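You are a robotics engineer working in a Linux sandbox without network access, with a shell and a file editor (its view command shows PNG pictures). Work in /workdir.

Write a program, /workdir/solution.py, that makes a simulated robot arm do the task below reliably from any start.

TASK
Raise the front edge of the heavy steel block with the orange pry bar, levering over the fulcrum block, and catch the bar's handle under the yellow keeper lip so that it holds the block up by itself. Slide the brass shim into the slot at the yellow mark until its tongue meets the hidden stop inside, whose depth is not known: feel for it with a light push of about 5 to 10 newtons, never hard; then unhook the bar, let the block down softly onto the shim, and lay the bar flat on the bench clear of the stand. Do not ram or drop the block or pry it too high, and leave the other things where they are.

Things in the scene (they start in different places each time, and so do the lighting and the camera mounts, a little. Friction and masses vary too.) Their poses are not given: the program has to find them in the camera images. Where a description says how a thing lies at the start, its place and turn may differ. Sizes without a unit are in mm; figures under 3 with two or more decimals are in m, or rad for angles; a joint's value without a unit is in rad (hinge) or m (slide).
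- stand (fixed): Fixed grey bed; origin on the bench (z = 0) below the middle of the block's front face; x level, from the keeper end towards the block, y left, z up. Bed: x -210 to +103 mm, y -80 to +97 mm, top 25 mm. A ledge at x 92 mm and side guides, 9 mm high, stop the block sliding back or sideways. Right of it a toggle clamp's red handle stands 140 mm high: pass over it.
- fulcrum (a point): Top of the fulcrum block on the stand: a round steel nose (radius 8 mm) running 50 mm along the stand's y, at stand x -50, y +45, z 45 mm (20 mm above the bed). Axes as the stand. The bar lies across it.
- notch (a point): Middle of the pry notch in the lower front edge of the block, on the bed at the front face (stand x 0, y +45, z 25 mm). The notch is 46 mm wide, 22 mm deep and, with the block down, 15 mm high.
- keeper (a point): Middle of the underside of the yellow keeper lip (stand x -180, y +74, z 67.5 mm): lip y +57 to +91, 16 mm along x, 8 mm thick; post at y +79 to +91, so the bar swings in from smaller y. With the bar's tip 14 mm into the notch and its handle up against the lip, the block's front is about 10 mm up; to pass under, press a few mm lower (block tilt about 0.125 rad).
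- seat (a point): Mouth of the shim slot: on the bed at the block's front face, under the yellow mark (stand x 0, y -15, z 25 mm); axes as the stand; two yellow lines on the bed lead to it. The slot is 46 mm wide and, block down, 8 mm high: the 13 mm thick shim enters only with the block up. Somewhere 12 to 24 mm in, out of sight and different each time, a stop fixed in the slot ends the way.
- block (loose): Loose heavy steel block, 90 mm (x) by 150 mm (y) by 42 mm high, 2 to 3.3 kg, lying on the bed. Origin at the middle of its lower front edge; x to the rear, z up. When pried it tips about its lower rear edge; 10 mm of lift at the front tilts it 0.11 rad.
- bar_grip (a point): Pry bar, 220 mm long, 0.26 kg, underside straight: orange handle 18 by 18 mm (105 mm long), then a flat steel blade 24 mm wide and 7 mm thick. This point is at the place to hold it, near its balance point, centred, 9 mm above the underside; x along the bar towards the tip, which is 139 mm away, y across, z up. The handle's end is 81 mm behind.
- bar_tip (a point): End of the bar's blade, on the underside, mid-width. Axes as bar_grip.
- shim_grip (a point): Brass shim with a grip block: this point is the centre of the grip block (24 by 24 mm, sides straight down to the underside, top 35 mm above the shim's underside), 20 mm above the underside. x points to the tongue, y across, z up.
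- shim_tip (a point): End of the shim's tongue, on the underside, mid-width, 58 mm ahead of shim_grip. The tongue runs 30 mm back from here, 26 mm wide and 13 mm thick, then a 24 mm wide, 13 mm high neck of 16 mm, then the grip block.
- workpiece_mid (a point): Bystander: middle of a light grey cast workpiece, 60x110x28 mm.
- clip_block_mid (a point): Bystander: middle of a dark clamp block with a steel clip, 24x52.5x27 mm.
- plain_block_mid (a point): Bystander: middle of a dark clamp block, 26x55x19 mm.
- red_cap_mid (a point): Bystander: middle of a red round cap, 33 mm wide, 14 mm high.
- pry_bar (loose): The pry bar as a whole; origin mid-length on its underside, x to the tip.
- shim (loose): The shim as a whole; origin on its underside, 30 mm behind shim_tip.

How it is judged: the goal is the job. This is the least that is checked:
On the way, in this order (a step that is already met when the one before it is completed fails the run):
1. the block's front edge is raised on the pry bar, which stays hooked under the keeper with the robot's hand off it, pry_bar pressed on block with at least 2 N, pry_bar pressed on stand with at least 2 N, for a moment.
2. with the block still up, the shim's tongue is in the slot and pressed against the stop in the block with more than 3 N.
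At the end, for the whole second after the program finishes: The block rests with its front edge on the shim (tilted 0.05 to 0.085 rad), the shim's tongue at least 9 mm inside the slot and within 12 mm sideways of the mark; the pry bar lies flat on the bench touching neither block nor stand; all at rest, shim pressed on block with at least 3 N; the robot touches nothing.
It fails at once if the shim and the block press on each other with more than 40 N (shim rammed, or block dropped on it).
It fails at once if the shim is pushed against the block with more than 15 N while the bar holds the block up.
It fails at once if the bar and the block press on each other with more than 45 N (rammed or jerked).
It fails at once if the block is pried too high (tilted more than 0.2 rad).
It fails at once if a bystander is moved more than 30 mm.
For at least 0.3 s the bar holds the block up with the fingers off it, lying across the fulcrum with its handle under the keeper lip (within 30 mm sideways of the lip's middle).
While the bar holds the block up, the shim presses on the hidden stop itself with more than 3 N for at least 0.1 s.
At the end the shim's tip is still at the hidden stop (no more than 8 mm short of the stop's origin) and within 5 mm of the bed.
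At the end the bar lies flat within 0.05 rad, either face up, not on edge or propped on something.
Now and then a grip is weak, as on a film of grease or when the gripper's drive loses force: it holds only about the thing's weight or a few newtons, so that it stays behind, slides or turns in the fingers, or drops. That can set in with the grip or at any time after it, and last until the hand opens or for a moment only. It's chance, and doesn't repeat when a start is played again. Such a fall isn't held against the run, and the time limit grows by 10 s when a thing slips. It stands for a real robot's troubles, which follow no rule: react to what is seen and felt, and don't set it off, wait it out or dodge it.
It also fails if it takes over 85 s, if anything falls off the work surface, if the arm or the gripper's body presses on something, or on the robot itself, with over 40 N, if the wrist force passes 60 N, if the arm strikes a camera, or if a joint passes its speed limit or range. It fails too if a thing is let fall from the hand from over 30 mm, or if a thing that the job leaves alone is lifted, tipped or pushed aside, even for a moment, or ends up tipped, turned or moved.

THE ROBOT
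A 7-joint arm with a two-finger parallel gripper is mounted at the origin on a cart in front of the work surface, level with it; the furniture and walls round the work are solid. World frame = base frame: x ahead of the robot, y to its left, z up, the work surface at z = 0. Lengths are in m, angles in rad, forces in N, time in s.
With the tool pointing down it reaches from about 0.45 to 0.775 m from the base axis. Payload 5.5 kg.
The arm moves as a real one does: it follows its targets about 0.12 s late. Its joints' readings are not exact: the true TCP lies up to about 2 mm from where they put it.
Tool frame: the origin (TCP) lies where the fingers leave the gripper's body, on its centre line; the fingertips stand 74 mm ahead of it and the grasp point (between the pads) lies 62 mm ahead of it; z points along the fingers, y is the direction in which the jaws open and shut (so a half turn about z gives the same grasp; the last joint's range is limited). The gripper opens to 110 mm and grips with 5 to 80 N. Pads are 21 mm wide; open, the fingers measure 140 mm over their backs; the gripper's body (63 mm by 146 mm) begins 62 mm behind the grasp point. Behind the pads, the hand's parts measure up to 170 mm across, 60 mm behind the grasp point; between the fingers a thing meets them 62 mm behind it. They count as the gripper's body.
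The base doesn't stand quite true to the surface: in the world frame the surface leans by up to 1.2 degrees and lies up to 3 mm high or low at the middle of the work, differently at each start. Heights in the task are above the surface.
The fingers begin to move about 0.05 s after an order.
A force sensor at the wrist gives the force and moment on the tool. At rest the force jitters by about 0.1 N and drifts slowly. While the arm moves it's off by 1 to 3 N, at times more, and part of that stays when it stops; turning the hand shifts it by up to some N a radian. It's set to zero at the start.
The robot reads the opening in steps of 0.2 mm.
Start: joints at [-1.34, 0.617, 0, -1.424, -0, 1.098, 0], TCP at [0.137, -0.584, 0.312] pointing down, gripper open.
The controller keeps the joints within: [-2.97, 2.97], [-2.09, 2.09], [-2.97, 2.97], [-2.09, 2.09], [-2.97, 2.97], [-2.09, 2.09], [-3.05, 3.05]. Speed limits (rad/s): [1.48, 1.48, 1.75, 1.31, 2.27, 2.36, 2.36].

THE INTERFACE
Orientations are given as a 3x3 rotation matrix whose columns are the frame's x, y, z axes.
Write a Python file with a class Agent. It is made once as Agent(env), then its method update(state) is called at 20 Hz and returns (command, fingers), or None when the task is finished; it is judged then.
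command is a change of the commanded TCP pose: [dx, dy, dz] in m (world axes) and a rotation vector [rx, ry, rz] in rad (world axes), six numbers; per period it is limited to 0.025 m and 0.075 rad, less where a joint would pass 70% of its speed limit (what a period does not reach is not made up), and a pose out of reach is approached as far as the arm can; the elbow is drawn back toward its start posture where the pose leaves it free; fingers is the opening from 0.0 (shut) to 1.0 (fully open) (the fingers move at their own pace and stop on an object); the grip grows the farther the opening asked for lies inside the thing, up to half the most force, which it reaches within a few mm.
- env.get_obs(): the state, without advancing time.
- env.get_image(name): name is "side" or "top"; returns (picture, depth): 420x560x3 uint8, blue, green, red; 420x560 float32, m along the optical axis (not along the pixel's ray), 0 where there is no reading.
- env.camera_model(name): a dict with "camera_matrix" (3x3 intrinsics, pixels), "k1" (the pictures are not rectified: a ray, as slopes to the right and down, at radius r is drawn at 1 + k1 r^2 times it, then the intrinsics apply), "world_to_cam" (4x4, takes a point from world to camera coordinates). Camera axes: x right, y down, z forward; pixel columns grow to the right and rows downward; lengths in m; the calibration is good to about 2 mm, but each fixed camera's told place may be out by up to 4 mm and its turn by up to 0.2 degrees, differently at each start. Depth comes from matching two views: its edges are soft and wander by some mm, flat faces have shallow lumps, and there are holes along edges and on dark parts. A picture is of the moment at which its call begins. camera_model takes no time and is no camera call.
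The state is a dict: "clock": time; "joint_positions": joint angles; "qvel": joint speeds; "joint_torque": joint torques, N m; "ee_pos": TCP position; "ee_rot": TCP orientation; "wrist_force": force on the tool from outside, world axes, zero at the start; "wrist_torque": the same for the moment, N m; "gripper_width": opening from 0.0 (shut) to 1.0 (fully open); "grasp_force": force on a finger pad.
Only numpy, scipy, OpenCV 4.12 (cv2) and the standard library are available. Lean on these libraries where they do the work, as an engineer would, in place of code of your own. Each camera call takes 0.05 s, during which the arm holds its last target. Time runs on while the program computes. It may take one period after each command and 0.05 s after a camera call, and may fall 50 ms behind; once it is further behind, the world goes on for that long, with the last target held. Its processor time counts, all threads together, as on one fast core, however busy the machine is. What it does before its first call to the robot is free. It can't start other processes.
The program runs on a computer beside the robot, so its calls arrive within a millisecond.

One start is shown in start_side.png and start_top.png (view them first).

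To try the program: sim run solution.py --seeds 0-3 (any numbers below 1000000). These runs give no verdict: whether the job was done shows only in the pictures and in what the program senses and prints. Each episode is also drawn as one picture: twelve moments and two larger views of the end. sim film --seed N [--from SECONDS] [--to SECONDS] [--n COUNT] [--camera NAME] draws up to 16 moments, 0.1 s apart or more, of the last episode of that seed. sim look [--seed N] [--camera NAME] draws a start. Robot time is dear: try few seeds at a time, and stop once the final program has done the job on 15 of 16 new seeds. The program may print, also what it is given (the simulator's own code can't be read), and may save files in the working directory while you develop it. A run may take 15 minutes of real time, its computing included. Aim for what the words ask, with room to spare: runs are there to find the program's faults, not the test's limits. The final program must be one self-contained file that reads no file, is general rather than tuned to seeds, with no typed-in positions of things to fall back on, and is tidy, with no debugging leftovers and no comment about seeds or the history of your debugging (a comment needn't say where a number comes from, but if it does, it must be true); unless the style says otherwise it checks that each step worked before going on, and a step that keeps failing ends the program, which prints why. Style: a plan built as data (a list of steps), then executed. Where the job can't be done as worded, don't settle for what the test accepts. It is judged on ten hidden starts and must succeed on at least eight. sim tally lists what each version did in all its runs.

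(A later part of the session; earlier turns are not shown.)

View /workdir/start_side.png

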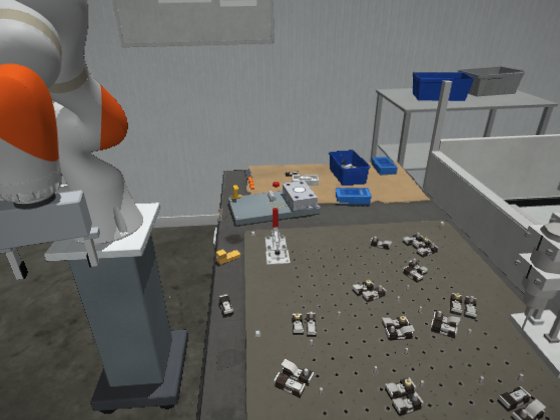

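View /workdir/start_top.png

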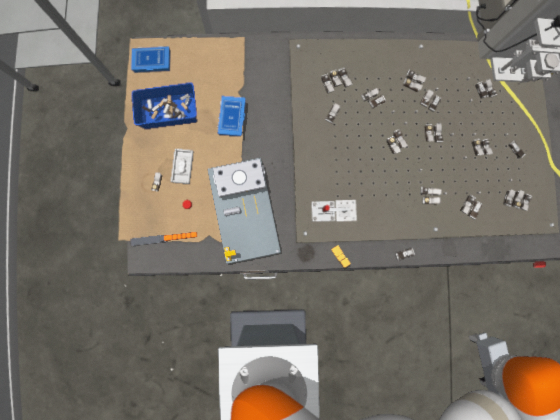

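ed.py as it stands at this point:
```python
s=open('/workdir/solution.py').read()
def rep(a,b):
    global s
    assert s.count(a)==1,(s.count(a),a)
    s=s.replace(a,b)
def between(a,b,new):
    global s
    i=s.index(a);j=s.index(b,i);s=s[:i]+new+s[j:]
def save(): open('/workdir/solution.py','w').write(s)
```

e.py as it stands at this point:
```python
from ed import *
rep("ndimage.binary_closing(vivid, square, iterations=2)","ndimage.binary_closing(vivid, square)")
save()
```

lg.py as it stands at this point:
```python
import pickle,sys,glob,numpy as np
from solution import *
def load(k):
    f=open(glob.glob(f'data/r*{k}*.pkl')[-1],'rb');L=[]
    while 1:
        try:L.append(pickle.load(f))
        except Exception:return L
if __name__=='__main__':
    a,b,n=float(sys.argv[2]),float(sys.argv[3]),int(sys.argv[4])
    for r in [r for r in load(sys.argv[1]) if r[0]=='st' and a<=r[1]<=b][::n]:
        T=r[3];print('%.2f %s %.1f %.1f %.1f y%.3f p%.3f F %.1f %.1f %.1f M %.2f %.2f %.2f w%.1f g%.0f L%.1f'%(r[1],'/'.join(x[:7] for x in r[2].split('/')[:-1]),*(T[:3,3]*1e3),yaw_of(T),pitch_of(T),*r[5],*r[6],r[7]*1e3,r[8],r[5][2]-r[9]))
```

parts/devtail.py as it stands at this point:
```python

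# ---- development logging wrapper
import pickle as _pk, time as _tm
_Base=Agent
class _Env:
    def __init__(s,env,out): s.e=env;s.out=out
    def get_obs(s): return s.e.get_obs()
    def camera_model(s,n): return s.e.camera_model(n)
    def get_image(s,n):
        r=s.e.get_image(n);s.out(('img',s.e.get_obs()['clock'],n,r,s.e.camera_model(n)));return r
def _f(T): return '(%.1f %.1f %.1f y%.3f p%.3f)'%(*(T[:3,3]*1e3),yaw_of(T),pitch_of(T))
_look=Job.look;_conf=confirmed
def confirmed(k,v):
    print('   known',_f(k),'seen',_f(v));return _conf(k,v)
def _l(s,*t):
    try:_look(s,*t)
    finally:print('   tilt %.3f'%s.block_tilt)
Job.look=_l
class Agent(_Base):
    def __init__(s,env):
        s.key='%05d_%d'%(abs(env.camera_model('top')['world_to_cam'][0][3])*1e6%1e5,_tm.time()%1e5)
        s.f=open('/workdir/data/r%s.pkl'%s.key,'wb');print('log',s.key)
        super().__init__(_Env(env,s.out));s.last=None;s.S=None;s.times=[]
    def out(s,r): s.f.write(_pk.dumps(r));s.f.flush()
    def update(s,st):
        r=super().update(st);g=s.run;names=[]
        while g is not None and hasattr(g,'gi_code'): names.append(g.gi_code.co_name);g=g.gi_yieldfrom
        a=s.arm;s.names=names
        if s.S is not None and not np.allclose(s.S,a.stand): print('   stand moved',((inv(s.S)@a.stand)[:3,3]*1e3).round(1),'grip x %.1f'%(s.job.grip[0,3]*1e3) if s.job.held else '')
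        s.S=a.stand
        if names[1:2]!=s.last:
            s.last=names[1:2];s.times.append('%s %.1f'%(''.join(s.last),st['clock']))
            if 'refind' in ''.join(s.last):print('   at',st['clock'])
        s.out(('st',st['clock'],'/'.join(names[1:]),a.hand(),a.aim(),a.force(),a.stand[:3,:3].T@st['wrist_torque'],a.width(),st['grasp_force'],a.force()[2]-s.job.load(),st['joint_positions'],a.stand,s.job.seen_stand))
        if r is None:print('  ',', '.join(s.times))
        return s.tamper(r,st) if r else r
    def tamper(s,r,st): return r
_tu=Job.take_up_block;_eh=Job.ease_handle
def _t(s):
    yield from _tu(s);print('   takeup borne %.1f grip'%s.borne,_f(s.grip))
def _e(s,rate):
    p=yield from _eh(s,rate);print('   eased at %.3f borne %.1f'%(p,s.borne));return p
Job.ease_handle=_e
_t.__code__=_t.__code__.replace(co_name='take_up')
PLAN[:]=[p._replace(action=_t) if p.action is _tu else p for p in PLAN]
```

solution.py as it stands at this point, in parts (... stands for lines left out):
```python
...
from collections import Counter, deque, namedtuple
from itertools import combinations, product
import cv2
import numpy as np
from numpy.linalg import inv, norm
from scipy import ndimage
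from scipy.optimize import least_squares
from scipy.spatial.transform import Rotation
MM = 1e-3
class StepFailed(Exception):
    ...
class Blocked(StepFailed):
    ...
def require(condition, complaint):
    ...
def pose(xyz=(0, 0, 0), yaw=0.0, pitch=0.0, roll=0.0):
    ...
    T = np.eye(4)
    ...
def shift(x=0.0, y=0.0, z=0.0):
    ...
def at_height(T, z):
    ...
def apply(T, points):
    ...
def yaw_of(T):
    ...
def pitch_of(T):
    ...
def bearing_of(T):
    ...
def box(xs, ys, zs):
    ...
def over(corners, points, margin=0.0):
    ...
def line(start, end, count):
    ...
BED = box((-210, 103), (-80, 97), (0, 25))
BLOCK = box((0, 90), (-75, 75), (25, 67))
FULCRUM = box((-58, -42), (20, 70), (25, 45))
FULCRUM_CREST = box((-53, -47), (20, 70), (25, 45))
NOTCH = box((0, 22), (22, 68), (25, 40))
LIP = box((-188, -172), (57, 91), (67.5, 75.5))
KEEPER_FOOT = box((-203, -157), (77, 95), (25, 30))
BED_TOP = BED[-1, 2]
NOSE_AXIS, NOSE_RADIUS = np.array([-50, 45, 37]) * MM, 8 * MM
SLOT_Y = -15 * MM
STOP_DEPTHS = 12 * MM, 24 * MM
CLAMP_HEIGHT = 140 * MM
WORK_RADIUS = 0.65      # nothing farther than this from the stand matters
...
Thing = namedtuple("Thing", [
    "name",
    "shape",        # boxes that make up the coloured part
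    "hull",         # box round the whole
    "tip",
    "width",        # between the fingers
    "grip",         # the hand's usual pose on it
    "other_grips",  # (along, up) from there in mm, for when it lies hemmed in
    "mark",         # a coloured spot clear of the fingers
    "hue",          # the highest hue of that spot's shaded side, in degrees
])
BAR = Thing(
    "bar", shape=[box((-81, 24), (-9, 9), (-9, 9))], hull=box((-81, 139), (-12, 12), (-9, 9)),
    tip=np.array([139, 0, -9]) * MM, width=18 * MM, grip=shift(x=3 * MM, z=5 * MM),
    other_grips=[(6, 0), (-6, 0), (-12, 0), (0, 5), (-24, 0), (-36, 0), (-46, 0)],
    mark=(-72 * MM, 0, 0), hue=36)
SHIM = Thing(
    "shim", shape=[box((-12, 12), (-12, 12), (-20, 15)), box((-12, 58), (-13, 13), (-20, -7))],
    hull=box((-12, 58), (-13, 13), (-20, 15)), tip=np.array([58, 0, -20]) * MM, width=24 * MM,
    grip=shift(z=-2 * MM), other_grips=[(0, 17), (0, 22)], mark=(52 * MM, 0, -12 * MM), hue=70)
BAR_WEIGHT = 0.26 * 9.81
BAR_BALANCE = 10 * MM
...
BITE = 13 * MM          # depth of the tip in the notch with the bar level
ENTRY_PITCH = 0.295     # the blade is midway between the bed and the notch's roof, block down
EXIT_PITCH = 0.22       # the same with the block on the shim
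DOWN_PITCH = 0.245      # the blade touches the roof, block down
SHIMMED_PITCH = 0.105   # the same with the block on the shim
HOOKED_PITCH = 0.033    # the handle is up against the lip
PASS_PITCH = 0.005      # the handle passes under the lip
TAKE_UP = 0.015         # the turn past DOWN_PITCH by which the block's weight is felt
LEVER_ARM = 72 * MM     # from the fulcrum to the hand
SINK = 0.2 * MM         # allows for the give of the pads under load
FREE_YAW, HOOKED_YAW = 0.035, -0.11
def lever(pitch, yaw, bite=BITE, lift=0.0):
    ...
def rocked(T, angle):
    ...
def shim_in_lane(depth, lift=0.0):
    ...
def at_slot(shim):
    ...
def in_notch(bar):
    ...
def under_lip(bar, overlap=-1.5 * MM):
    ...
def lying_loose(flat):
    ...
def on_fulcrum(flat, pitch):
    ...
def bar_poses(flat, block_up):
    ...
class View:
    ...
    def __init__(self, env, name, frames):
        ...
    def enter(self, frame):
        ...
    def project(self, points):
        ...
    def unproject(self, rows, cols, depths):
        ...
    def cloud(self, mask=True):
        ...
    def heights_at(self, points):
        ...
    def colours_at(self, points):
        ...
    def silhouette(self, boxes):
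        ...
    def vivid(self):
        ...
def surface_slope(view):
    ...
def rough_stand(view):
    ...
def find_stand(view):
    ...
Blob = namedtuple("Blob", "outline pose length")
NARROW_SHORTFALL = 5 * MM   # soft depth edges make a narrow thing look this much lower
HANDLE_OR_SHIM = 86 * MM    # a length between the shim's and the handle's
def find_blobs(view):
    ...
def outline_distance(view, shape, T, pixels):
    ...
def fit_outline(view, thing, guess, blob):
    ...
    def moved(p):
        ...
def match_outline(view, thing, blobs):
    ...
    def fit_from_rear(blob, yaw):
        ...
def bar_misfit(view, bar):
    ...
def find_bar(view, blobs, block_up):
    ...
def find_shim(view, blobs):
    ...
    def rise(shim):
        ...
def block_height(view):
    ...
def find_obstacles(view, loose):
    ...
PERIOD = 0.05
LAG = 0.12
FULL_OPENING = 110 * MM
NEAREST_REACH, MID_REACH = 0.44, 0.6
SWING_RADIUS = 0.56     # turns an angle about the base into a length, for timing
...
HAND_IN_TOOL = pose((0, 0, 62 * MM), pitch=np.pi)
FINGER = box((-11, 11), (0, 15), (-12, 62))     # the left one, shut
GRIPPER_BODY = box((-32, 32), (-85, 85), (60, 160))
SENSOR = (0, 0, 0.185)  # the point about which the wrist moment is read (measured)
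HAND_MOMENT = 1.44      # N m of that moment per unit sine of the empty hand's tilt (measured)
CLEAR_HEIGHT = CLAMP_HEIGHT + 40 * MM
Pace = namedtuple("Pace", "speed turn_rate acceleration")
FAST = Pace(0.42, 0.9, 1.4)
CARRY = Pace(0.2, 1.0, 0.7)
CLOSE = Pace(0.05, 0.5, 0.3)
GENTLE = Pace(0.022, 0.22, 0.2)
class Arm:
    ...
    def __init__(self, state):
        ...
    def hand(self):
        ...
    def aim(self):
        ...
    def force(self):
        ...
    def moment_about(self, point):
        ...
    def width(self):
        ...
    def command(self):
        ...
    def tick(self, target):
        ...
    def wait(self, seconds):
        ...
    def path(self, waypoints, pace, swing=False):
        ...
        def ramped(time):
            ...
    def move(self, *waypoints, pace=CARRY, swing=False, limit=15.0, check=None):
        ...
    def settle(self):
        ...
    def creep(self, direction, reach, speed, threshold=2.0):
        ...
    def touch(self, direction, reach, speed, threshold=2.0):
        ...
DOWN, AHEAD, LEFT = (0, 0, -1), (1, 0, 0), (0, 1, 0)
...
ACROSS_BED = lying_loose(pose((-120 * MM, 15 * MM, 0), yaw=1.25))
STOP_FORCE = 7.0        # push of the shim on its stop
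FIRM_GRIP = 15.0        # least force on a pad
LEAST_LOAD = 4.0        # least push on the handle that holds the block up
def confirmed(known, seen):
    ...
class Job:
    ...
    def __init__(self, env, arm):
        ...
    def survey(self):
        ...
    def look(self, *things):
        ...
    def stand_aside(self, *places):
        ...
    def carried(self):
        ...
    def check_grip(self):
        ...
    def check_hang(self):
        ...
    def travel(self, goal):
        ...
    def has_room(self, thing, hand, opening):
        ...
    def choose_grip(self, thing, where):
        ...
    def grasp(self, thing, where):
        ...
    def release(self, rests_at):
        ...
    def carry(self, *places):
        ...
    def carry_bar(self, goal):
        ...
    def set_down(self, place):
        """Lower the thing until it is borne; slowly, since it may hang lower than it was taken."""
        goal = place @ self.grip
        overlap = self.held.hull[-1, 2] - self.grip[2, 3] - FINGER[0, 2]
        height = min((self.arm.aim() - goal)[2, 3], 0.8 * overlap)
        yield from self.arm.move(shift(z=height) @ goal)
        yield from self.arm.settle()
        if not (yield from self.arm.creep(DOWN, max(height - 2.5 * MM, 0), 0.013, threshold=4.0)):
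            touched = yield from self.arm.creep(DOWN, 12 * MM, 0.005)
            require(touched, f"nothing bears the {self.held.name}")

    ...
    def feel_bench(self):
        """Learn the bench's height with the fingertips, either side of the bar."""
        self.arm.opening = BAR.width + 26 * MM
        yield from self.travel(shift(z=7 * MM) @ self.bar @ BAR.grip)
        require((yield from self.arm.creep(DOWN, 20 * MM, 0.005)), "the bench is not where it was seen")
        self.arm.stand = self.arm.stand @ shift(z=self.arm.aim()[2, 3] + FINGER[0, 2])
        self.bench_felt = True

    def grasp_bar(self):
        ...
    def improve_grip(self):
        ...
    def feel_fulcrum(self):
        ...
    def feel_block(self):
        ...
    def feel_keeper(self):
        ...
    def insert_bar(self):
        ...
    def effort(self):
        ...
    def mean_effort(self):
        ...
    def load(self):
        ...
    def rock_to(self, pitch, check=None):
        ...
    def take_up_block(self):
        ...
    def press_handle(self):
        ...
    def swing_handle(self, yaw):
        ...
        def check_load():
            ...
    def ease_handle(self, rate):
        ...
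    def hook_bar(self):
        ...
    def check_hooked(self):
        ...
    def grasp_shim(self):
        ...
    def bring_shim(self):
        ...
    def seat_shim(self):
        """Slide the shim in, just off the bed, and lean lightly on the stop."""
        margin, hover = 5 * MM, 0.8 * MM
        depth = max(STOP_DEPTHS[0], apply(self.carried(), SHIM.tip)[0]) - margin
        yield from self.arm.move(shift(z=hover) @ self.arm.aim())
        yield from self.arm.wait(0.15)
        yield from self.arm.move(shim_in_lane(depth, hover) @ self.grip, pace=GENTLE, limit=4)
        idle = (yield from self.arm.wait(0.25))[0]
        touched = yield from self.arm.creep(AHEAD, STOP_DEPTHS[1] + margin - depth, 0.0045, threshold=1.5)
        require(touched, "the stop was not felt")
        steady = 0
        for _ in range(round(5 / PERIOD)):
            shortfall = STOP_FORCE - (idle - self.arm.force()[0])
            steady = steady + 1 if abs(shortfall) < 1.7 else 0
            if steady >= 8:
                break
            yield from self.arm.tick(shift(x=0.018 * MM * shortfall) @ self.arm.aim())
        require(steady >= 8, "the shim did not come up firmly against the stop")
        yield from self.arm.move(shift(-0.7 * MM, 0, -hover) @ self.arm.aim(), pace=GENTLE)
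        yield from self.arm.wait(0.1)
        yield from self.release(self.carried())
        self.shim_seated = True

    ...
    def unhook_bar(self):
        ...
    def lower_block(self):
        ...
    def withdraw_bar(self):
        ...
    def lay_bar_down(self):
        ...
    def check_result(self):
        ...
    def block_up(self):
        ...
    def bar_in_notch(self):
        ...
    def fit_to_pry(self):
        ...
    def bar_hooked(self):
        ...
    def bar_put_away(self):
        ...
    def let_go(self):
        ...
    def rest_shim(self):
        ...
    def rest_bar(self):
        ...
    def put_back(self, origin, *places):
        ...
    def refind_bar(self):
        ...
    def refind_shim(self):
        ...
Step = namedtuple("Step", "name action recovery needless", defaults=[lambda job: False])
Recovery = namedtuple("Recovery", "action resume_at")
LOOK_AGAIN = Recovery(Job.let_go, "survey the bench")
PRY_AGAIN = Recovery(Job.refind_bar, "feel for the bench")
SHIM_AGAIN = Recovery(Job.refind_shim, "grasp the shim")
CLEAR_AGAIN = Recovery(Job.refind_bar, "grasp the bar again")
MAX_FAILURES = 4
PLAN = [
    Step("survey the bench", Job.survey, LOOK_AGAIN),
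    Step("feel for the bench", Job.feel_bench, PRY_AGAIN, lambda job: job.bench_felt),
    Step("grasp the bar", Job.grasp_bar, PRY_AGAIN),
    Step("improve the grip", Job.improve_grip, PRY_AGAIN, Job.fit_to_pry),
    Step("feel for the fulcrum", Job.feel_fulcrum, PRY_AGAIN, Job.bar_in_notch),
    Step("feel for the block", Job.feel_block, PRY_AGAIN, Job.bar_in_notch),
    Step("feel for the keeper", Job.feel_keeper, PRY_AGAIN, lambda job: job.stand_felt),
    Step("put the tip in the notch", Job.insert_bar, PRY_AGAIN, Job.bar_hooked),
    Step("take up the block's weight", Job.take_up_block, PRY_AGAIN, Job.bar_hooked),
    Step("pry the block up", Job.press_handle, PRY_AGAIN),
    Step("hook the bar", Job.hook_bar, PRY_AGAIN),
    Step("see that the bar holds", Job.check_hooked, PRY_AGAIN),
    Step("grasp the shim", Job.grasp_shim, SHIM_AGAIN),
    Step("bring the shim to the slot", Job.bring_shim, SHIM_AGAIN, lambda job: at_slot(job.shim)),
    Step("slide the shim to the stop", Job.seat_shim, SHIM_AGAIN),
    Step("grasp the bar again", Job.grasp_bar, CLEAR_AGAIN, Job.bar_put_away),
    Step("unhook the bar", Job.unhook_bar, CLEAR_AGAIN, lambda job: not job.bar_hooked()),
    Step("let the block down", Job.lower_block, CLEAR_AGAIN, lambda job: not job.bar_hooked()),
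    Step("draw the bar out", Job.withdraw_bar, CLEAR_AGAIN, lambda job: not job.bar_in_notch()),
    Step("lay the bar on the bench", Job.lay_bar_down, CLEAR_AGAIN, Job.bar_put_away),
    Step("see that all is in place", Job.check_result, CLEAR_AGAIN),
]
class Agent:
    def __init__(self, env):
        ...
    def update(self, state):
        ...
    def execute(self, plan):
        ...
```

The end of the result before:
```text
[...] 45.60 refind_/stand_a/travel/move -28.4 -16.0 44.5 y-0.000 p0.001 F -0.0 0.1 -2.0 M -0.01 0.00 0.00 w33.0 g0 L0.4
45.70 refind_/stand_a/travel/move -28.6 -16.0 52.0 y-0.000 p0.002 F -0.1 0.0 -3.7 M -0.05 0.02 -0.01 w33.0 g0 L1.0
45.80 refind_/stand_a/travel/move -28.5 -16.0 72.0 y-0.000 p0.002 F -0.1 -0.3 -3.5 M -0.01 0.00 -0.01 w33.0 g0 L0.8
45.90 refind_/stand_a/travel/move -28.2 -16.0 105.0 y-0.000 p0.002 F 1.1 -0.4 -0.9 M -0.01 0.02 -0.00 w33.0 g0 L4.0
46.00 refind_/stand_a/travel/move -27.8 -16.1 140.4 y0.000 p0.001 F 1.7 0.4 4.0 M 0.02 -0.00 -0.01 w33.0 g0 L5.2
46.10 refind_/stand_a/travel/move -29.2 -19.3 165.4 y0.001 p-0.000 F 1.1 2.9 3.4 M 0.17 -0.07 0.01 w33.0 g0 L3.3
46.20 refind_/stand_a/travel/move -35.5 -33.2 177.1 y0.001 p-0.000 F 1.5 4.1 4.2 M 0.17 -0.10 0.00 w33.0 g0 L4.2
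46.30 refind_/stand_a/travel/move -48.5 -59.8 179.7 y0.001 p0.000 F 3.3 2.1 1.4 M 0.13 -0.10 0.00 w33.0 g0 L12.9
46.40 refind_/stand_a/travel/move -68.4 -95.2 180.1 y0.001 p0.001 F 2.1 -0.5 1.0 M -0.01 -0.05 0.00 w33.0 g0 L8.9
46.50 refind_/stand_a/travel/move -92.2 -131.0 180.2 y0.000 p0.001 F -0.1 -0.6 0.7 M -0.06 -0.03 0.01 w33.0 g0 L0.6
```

```bash
cd /workdir && cat > e.py <<'E'
from ed import *
rep("""        steady = 0
        for _ in range(round(5 / PERIOD)):
""","""        steady, contact = 0, self.arm.aim()[0, 3]
        for _ in range(round(5 / PERIOD)):
            require(self.arm.aim()[0, 3] < contact + 2 * MM, "the shim slides in the fingers")
""")
rep("""        yield from self.arm.move(shift(-0.7 * MM, 0, -hover) @ self.arm.aim(), pace=GENTLE)
        yield from self.arm.wait(0.1)
""","""        yield from self.arm.move(shift(x=-0.7 * MM) @ self.arm.aim(), pace=GENTLE)
        yield from self.arm.creep(DOWN, hover, 0.003)
""")
save()
E
python3 e.py; grep -n "slides in the fingers" solution.py
python3 - <<'E'
p='/workdir/parts/devtail.py';s=open(p).read()
s=s.replace("    def out(s,r): s.f.write(_pk.dumps(r));s.f.flush()","    def out(s,r):\n        if r[0]=='img' and s.f.tell()>58e6: return\n        s.f.write(_pk.dumps(r));s.f.flush()")
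open(p,'w').write(s)
E
mkdir -p old && mv data/r*.pkl old/; cat solution.py parts/devtail.py > dev.py; sim run dev.py --seeds 15,17,20,14
```

```text
950:            require(self.arm.aim()[0, 3] < contact + 2 * MM, "the shim slides in the fingers")
seed 15: ran (59.78 s, 0.43 s of it while the program computed)
  peaks (forces smoothed over 0.04 s; joint_speed as a share of its limit): {'wrist_N': 13.04, 'joint_speed': 0.57}
  printed:
    log 10991_14555
       stand moved [ 0.  -0.  -2.5] 
       stand moved [ 0.5 -3.3  0. ] grip x 6.3
       takeup borne 5.1 grip (6.3 0.0 4.6 y0.000 p-0.001)
       eased at 0.034 borne 8.9
       known (-124.8 60.3 56.5 y-0.110 p0.033) seen (-125.4 59.5 56.5 y-0.137 p0.033)
       tilt 0.104
       eased at 0.103 borne 9.5
       known (-141.6 247.7 9.0 y1.981 p-0.000) seen (-142.1 247.0 9.0 y1.972 p-0.000)
       known (-37.7 -16.0 45.0 y0.000 p0.000) seen (-36.7 -16.1 45.0 y-0.005 p-0.000)
       tilt 0.051
    Done: the block rests on the shim and the bar lies on the bench.
       survey 0.0, feel_bench 0.7, grasp_bar 8.1, feel_fulcrum 9.1, feel_block 14.2, feel_keeper 17.0, insert_bar 18.8, take_up 21.0, press_handle 22.0, hook_bar 23.1, check_hooked 25.7, grasp_shim 27.7, bring_shim 30.2, seat_shim 35.8, grasp_bar 42.4, unhook_bar 45.1, lower_block 46.9, withdraw_bar 48.8, lay_bar_down 49.9, check_result 56.2,  58.2
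seed 17: ran (59.11 s, 0.41 s of it while the program computed)
  peaks (forces smoothed over 0.04 s; joint_speed as a share of its limit): {'wrist_N': 27.22, 'joint_speed': 0.59}
  printed:
    log 07814_14555
       stand moved [0.  0.  1.3] 
       stand moved [ 2.1 -2.8  0. ] grip x 6.0
       takeup borne 7.7 grip (6.0 0.0 4.1 y-0.000 p-0.000)
       eased at 0.038 borne 10.9
       known (-124.8 60.3 56.5 y-0.110 p0.033) seen (-123.4 59.3 56.4 y-0.139 p0.033)
       tilt 0.106
       eased at 0.097 borne 9.9
       known (-207.9 213.6 9.0 y1.456 p-0.000) seen (-207.8 214.8 9.0 y1.437 p-0.000)
       known (-33.5 -16.0 45.0 y0.000 p0.000) seen (-31.8 -17.6 45.0 y-0.002 p-0.000)
       tilt 0.062
    Done: the block rests on the shim and the bar lies on the bench.
       survey 0.0, feel_bench 0.8, grasp_bar 7.0, feel_fulcrum 8.0, feel_block 13.1, feel_keeper 16.0, insert_bar 17.9, take_up 20.1, press_handle 21.1, hook_bar 22.2, check_hooked 24.9, grasp_shim 26.7, bring_shim 29.2, seat_shim 34.6, grasp_bar 42.2, unhook_bar 45.0, lower_block 46.8, withdraw_bar 48.6, lay_bar_down 49.7, check_result 55.6,  57.6
seed 20: ran (58.13 s, 0.47 s of it while the program computed)
  peaks (forces smoothed over 0.04 s; joint_speed as a share of its limit): {'wrist_N': 22.56, 'joint_speed': 0.53}
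  printed:
    log 31152_14555
       stand moved [-0. -0.  2.] 
       stand moved [3.9 4.4 0. ] grip x -1.2
       takeup borne 5.6 grip (-1.2 0.0 4.0 y0.000 p0.000)
       eased at 0.036 borne 9.2
       known (-124.8 60.3 56.5 y-0.110 p0.033) seen (-123.6 60.4 56.4 y-0.124 p0.033)
       tilt 0.120
       eased at 0.109 borne 9.8
       known (-108.0 227.6 9.0 y1.356 p-0.000) seen (-106.4 227.8 9.0 y1.349 p-0.000)
       known (-41.5 -16.0 45.0 y0.000 p0.000) seen (-37.6 -15.5 45.0 y-0.007 p-0.000)
       tilt 0.060
    Done: the block rests on the shim and the bar lies on the bench.
       survey 0.0, feel_bench 0.8, grasp_bar 6.7, feel_fulcrum 7.7, feel_block 12.7, feel_keeper 15.1, insert_bar 17.7, take_up 19.9, press_handle 21.0, hook_bar 22.1, check_hooked 24.8, grasp_shim 27.0, bring_shim 29.5, seat_shim 35.4, grasp_bar 41.3, unhook_bar 44.0, lower_block 45.8, withdraw_bar 47.8, lay_bar_down 48.9, check_result 54.6,  56.6
seed 14: ran (57.93 s, 0.48 s of it while the program computed)
  peaks (forces smoothed over 0.04 s; joint_speed as a share of its limit): {'wrist_N': 15.88, 'joint_speed': 0.65}
  printed:
    log 04467_14555
       stand moved [0.  0.  0.8] 
       stand moved [ 1.5 -5.1  0. ] grip x 7.1
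       takeup borne 8.6 grip (7.1 0.0 4.6 y0.000 p-0.001)
       eased at 0.032 borne 13.5
       known (-124.8 60.3 56.5 y-0.110 p0.033) seen (-122.7 59.8 56.4 y-0.117 p0.033)
       tilt 0.123
       eased at 0.100 borne 13.3
       known (-119.0 272.1 9.0 y1.001 p-0.000) seen (-118.3 272.7 9.0 y0.997 p-0.000)
       known (-35.1 -16.0 45.0 y-0.000 p0.000) seen (-32.7 -16.0 45.0 y-0.030 p-0.000)
       tilt 0.064
    Done: the block rests on the shim and the bar lies on the bench.
       survey 0.0, feel_bench 0.8, grasp_bar 6.7, feel_fulcrum 7.7, feel_block 12.6, feel_keeper 15.6, insert_bar 17.2, take_up 19.4, press_handle 20.4, hook_bar 21.5, check_hooked 24.0, grasp_shim 25.9, bring_shim 28.5, seat_shim 33.9, grasp_bar 41.1, unhook_bar 43.9, lower_block 45.7, withdraw_bar 47.5, lay_bar_down 48.7, check_result 54.4,  56.4
seed 14 drawn, picture: /workdir/pics/film_39_14.png
seed 15 drawn, picture: /workdir/pics/film_39_15.png
seed 17 drawn, picture: /workdir/pics/film_39_17.png
seed 20 drawn, picture: /workdir/pics/film_39_20.png
4 run
```

View /workdir/pics/film_39_15.png

```bash
cd /workdir && cat > pk.py <<'E'
from lg import *
from itertools import groupby
for k in sys.argv[1:]:
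    L=[r for r in load(k) if r[0]=='st']
    print(k,end=': ')
    for n,g in groupby(L,key=lambda r:r[2].split('/')[0]):
        r=max(g,key=lambda r:norm(r[5]));print('%s %.0f@%.1f'%(n[:10],norm(r[5]),r[1]),end=', ')
    print('push %.1f'%max(-r[5][0] for r in L if r[2].startswith('seat')))
E
python3 pk.py 10991 07814 31152 04467
```

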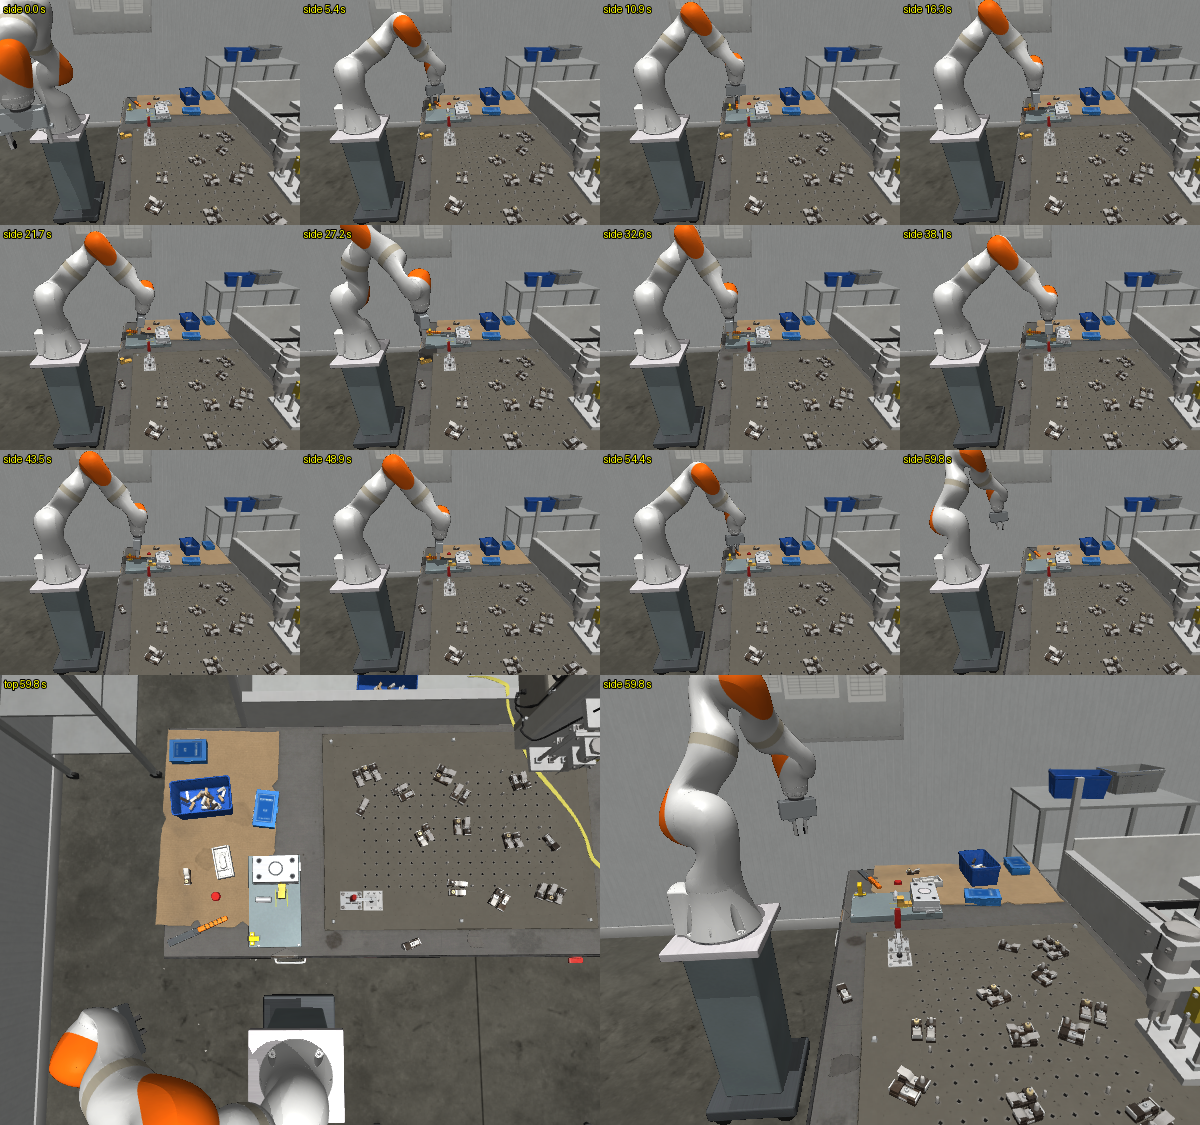

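```text
10991: survey 0@0.0, feel_bench 13@8.1, grasp_bar 1@8.2, feel_fulcr 5@9.4, feel_block 5@16.7, feel_keepe 10@18.7, insert_bar 3@19.0, take_up 3@22.0, press_hand 8@22.8, hook_bar 9@23.7, check_hook 4@26.3, grasp_shim 4@28.2, bring_shim 16@35.8, seat_shim 7@41.7, grasp_bar 5@43.3, unhook_bar 10@45.7, lower_bloc 8@46.9, withdraw_b 3@49.7, lay_bar_do 14@55.9, check_resu 5@56.9,  0@58.2, push 6.9
07814: survey 0@0.0, feel_bench 33@6.9, grasp_bar 1@7.9, feel_fulcr 5@8.4, feel_block 6@15.7, feel_keepe 8@17.8, insert_bar 3@18.2, take_up 8@20.8, press_hand 12@21.8, hook_bar 13@23.2, check_hook 5@25.5, grasp_shim 4@27.2, bring_shim 13@34.5, seat_shim 7@41.5, grasp_bar 4@43.2, unhook_bar 11@46.2, lower_bloc 10@46.8, withdraw_b 4@48.9, lay_bar_do 28@55.2, check_resu 5@56.3,  1@57.6, push 6.8
31152: survey 0@0.0, feel_bench 26@6.7, grasp_bar 1@7.5, feel_fulcr 5@7.9, feel_block 5@14.8, feel_keepe 9@17.7, insert_bar 3@17.9, take_up 4@20.9, press_hand 9@21.8, hook_bar 10@22.5, check_hook 5@25.4, grasp_shim 4@27.6, bring_shim 16@35.3, seat_shim 7@40.6, grasp_bar 4@41.7, unhook_bar 10@44.7, lower_bloc 9@45.9, withdraw_b 3@48.1, lay_bar_do 21@54.3, check_resu 6@55.3,  1@56.6, push 7.1
04467: survey 0@0.0, feel_bench 20@6.7, grasp_bar 1@7.5, feel_fulcr 5@8.0, feel_block 5@15.3, feel_keepe 8@17.1, insert_bar 3@17.6, take_up 6@20.4, press_hand 13@21.1, hook_bar 13@22.4, check_hook 5@24.6, grasp_shim 4@26.6, bring_shim 18@33.8, seat_shim 7@40.5, grasp_bar 4@42.1, unhook_bar 14@45.0, lower_bloc 12@45.7, withdraw_b 4@47.6, lay_bar_do 17@54.0, check_resu 6@54.7,  0@56.4, push 6.7
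```

```bash
cd /workdir && cat > e.py <<'E'
from ed import *
rep("self.arm.creep(DOWN, 20 * MM, 0.005)","self.arm.creep(DOWN, 20 * MM, 0.004)")
rep("self.arm.creep(DOWN, 12 * MM, 0.005)","self.arm.creep(DOWN, 12 * MM, 0.004)")
save()
E
python3 e.py
cat solution.py parts/devtail.py > t1.py; cat >> t1.py <<'E'
_Dev=Agent
class Agent(_Dev):
    todo=[('feel_block',.5),('seat_shim',3.5)];t0=None;names=[];hide=0
    def update(s,st):
        if s.todo and s.names[1:2]==[s.todo[0][0]]:
            s.t0=s.t0 or st['clock']
            if st['clock']>s.t0+s.todo[0][1]: s.todo=s.todo[1:];s.t0=None;s.hide=2;print('   FAKE WEAK',st['clock'])
        if s.hide: s.hide-=1;st=dict(st);st['grasp_force']=5.
        return super().update(st)
E
cat solution.py parts/devtail.py > t2.py; cat >> t2.py <<'E'
_cg=Job.choose_grip
def _c(s,thing,where):
    g,o=_cg(s,thing,where)
    if not hasattr(s,'once'): s.once=1;return shift(x=-.024)@g,o
    return g,o
Job.choose_grip=_c
E
sim run t1.py --seeds 22; sim run t2.py --seeds 23
```

```text
seed 22: ran (75.48 s, 0.42 s of it while the program computed)
  peaks (forces smoothed over 0.04 s; joint_speed as a share of its limit): {'wrist_N': 14.96, 'joint_speed': 0.57}
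  printed:
    log 27433_14635
       stand moved [ 0.  -0.  -1.2] 
       FAKE WEAK 14.1167
    Could not feel for the block: the grip on the bar has gone weak. Trying again.
       at 14.1167
       known (-120.0 15.0 34.0 y1.250 p0.000) seen (-120.6 14.9 34.0 y1.255 p-0.000)
       tilt 0.014
       stand moved [ 1.9  0.4 -0. ] grip x 2.6
       takeup borne 6.0 grip (2.6 0.0 4.9 y0.000 p-0.000)
       eased at 0.032 borne 9.2
       known (-124.8 60.3 56.5 y-0.110 p0.033) seen (-123.6 59.4 56.4 y-0.124 p0.033)
       tilt 0.127
       FAKE WEAK 52.7667
    Could not slide the shim to the stop: the grip on the shim has gone weak. Trying again.
       at 52.7667
       eased at 0.106 borne 8.6
       known (-153.1 286.5 9.0 y1.040 p-0.000) seen (-151.7 286.1 9.0 y1.026 p-0.000)
       known (-40.9 -16.0 45.0 y-0.000 p0.000) seen (-38.4 -16.9 45.0 y0.020 p-0.000)
       tilt 0.072
    Done: the block rests on the shim and the bar lies on the bench.
       survey 0.0, feel_bench 0.8, grasp_bar 7.6, feel_fulcrum 8.6, feel_block 13.5, refind_bar 14.1, grasp_bar 20.3, feel_fulcrum 23.7, feel_block 27.1, feel_keeper 29.6, insert_bar 31.8, take_up 34.0, press_handle 35.1, hook_bar 36.2, check_hooked 38.7, grasp_shim 40.8, bring_shim 43.3, seat_shim 49.2, refind_shim 52.8, grasp_shim 53.4, seat_shim 54.2, grasp_bar 58.4, unhook_bar 61.2, lower_block 63.0, withdraw_bar 64.9, lay_bar_down 66.0, check_result 72.0,  73.9
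seed 22 drawn, picture: /workdir/pics/film_40_22.png
1 run
seed 23: ran (68.34 s, 0.39 s of it while the program computed)
  peaks (forces smoothed over 0.04 s; joint_speed as a share of its limit): {'wrist_N': 13.37, 'joint_speed': 0.51}
  printed:
    log 58314_14697
       stand moved [-0.   0.   2.2] 
       stand moved [-0.5  1.7 -0. ] grip x 1.4
       takeup borne 7.5 grip (1.4 0.0 4.9 y0.000 p-0.000)
       eased at 0.032 borne 11.8
       known (-124.8 60.3 56.5 y-0.110 p0.033) seen (-122.3 60.3 56.4 y-0.124 p0.033)
       tilt 0.124
       eased at 0.094 borne 11.3
       known (-136.8 232.9 9.0 y1.585 p-0.000) seen (-135.4 234.4 9.0 y1.566 p-0.000)
       known (-34.0 -16.0 45.0 y0.000 p0.000) seen (-31.4 -15.5 45.0 y-0.029 p-0.000)
       tilt 0.078
    Done: the block rests on the shim and the bar lies on the bench.
       survey 0.0, feel_bench 0.7, grasp_bar 7.1, improve_grip 10.2, feel_fulcrum 17.7, feel_block 21.1, feel_keeper 23.3, insert_bar 25.6, take_up 27.8, press_handle 28.9, hook_bar 30.0, check_hooked 32.6, grasp_shim 34.9, bring_shim 37.4, seat_shim 43.9, grasp_bar 51.2, unhook_bar 54.0, lower_block 55.8, withdraw_bar 57.5, lay_bar_down 58.7, check_result 64.8,  66.8
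seed 23 drawn, picture: /workdir/pics/film_41_23.png
1 run
```

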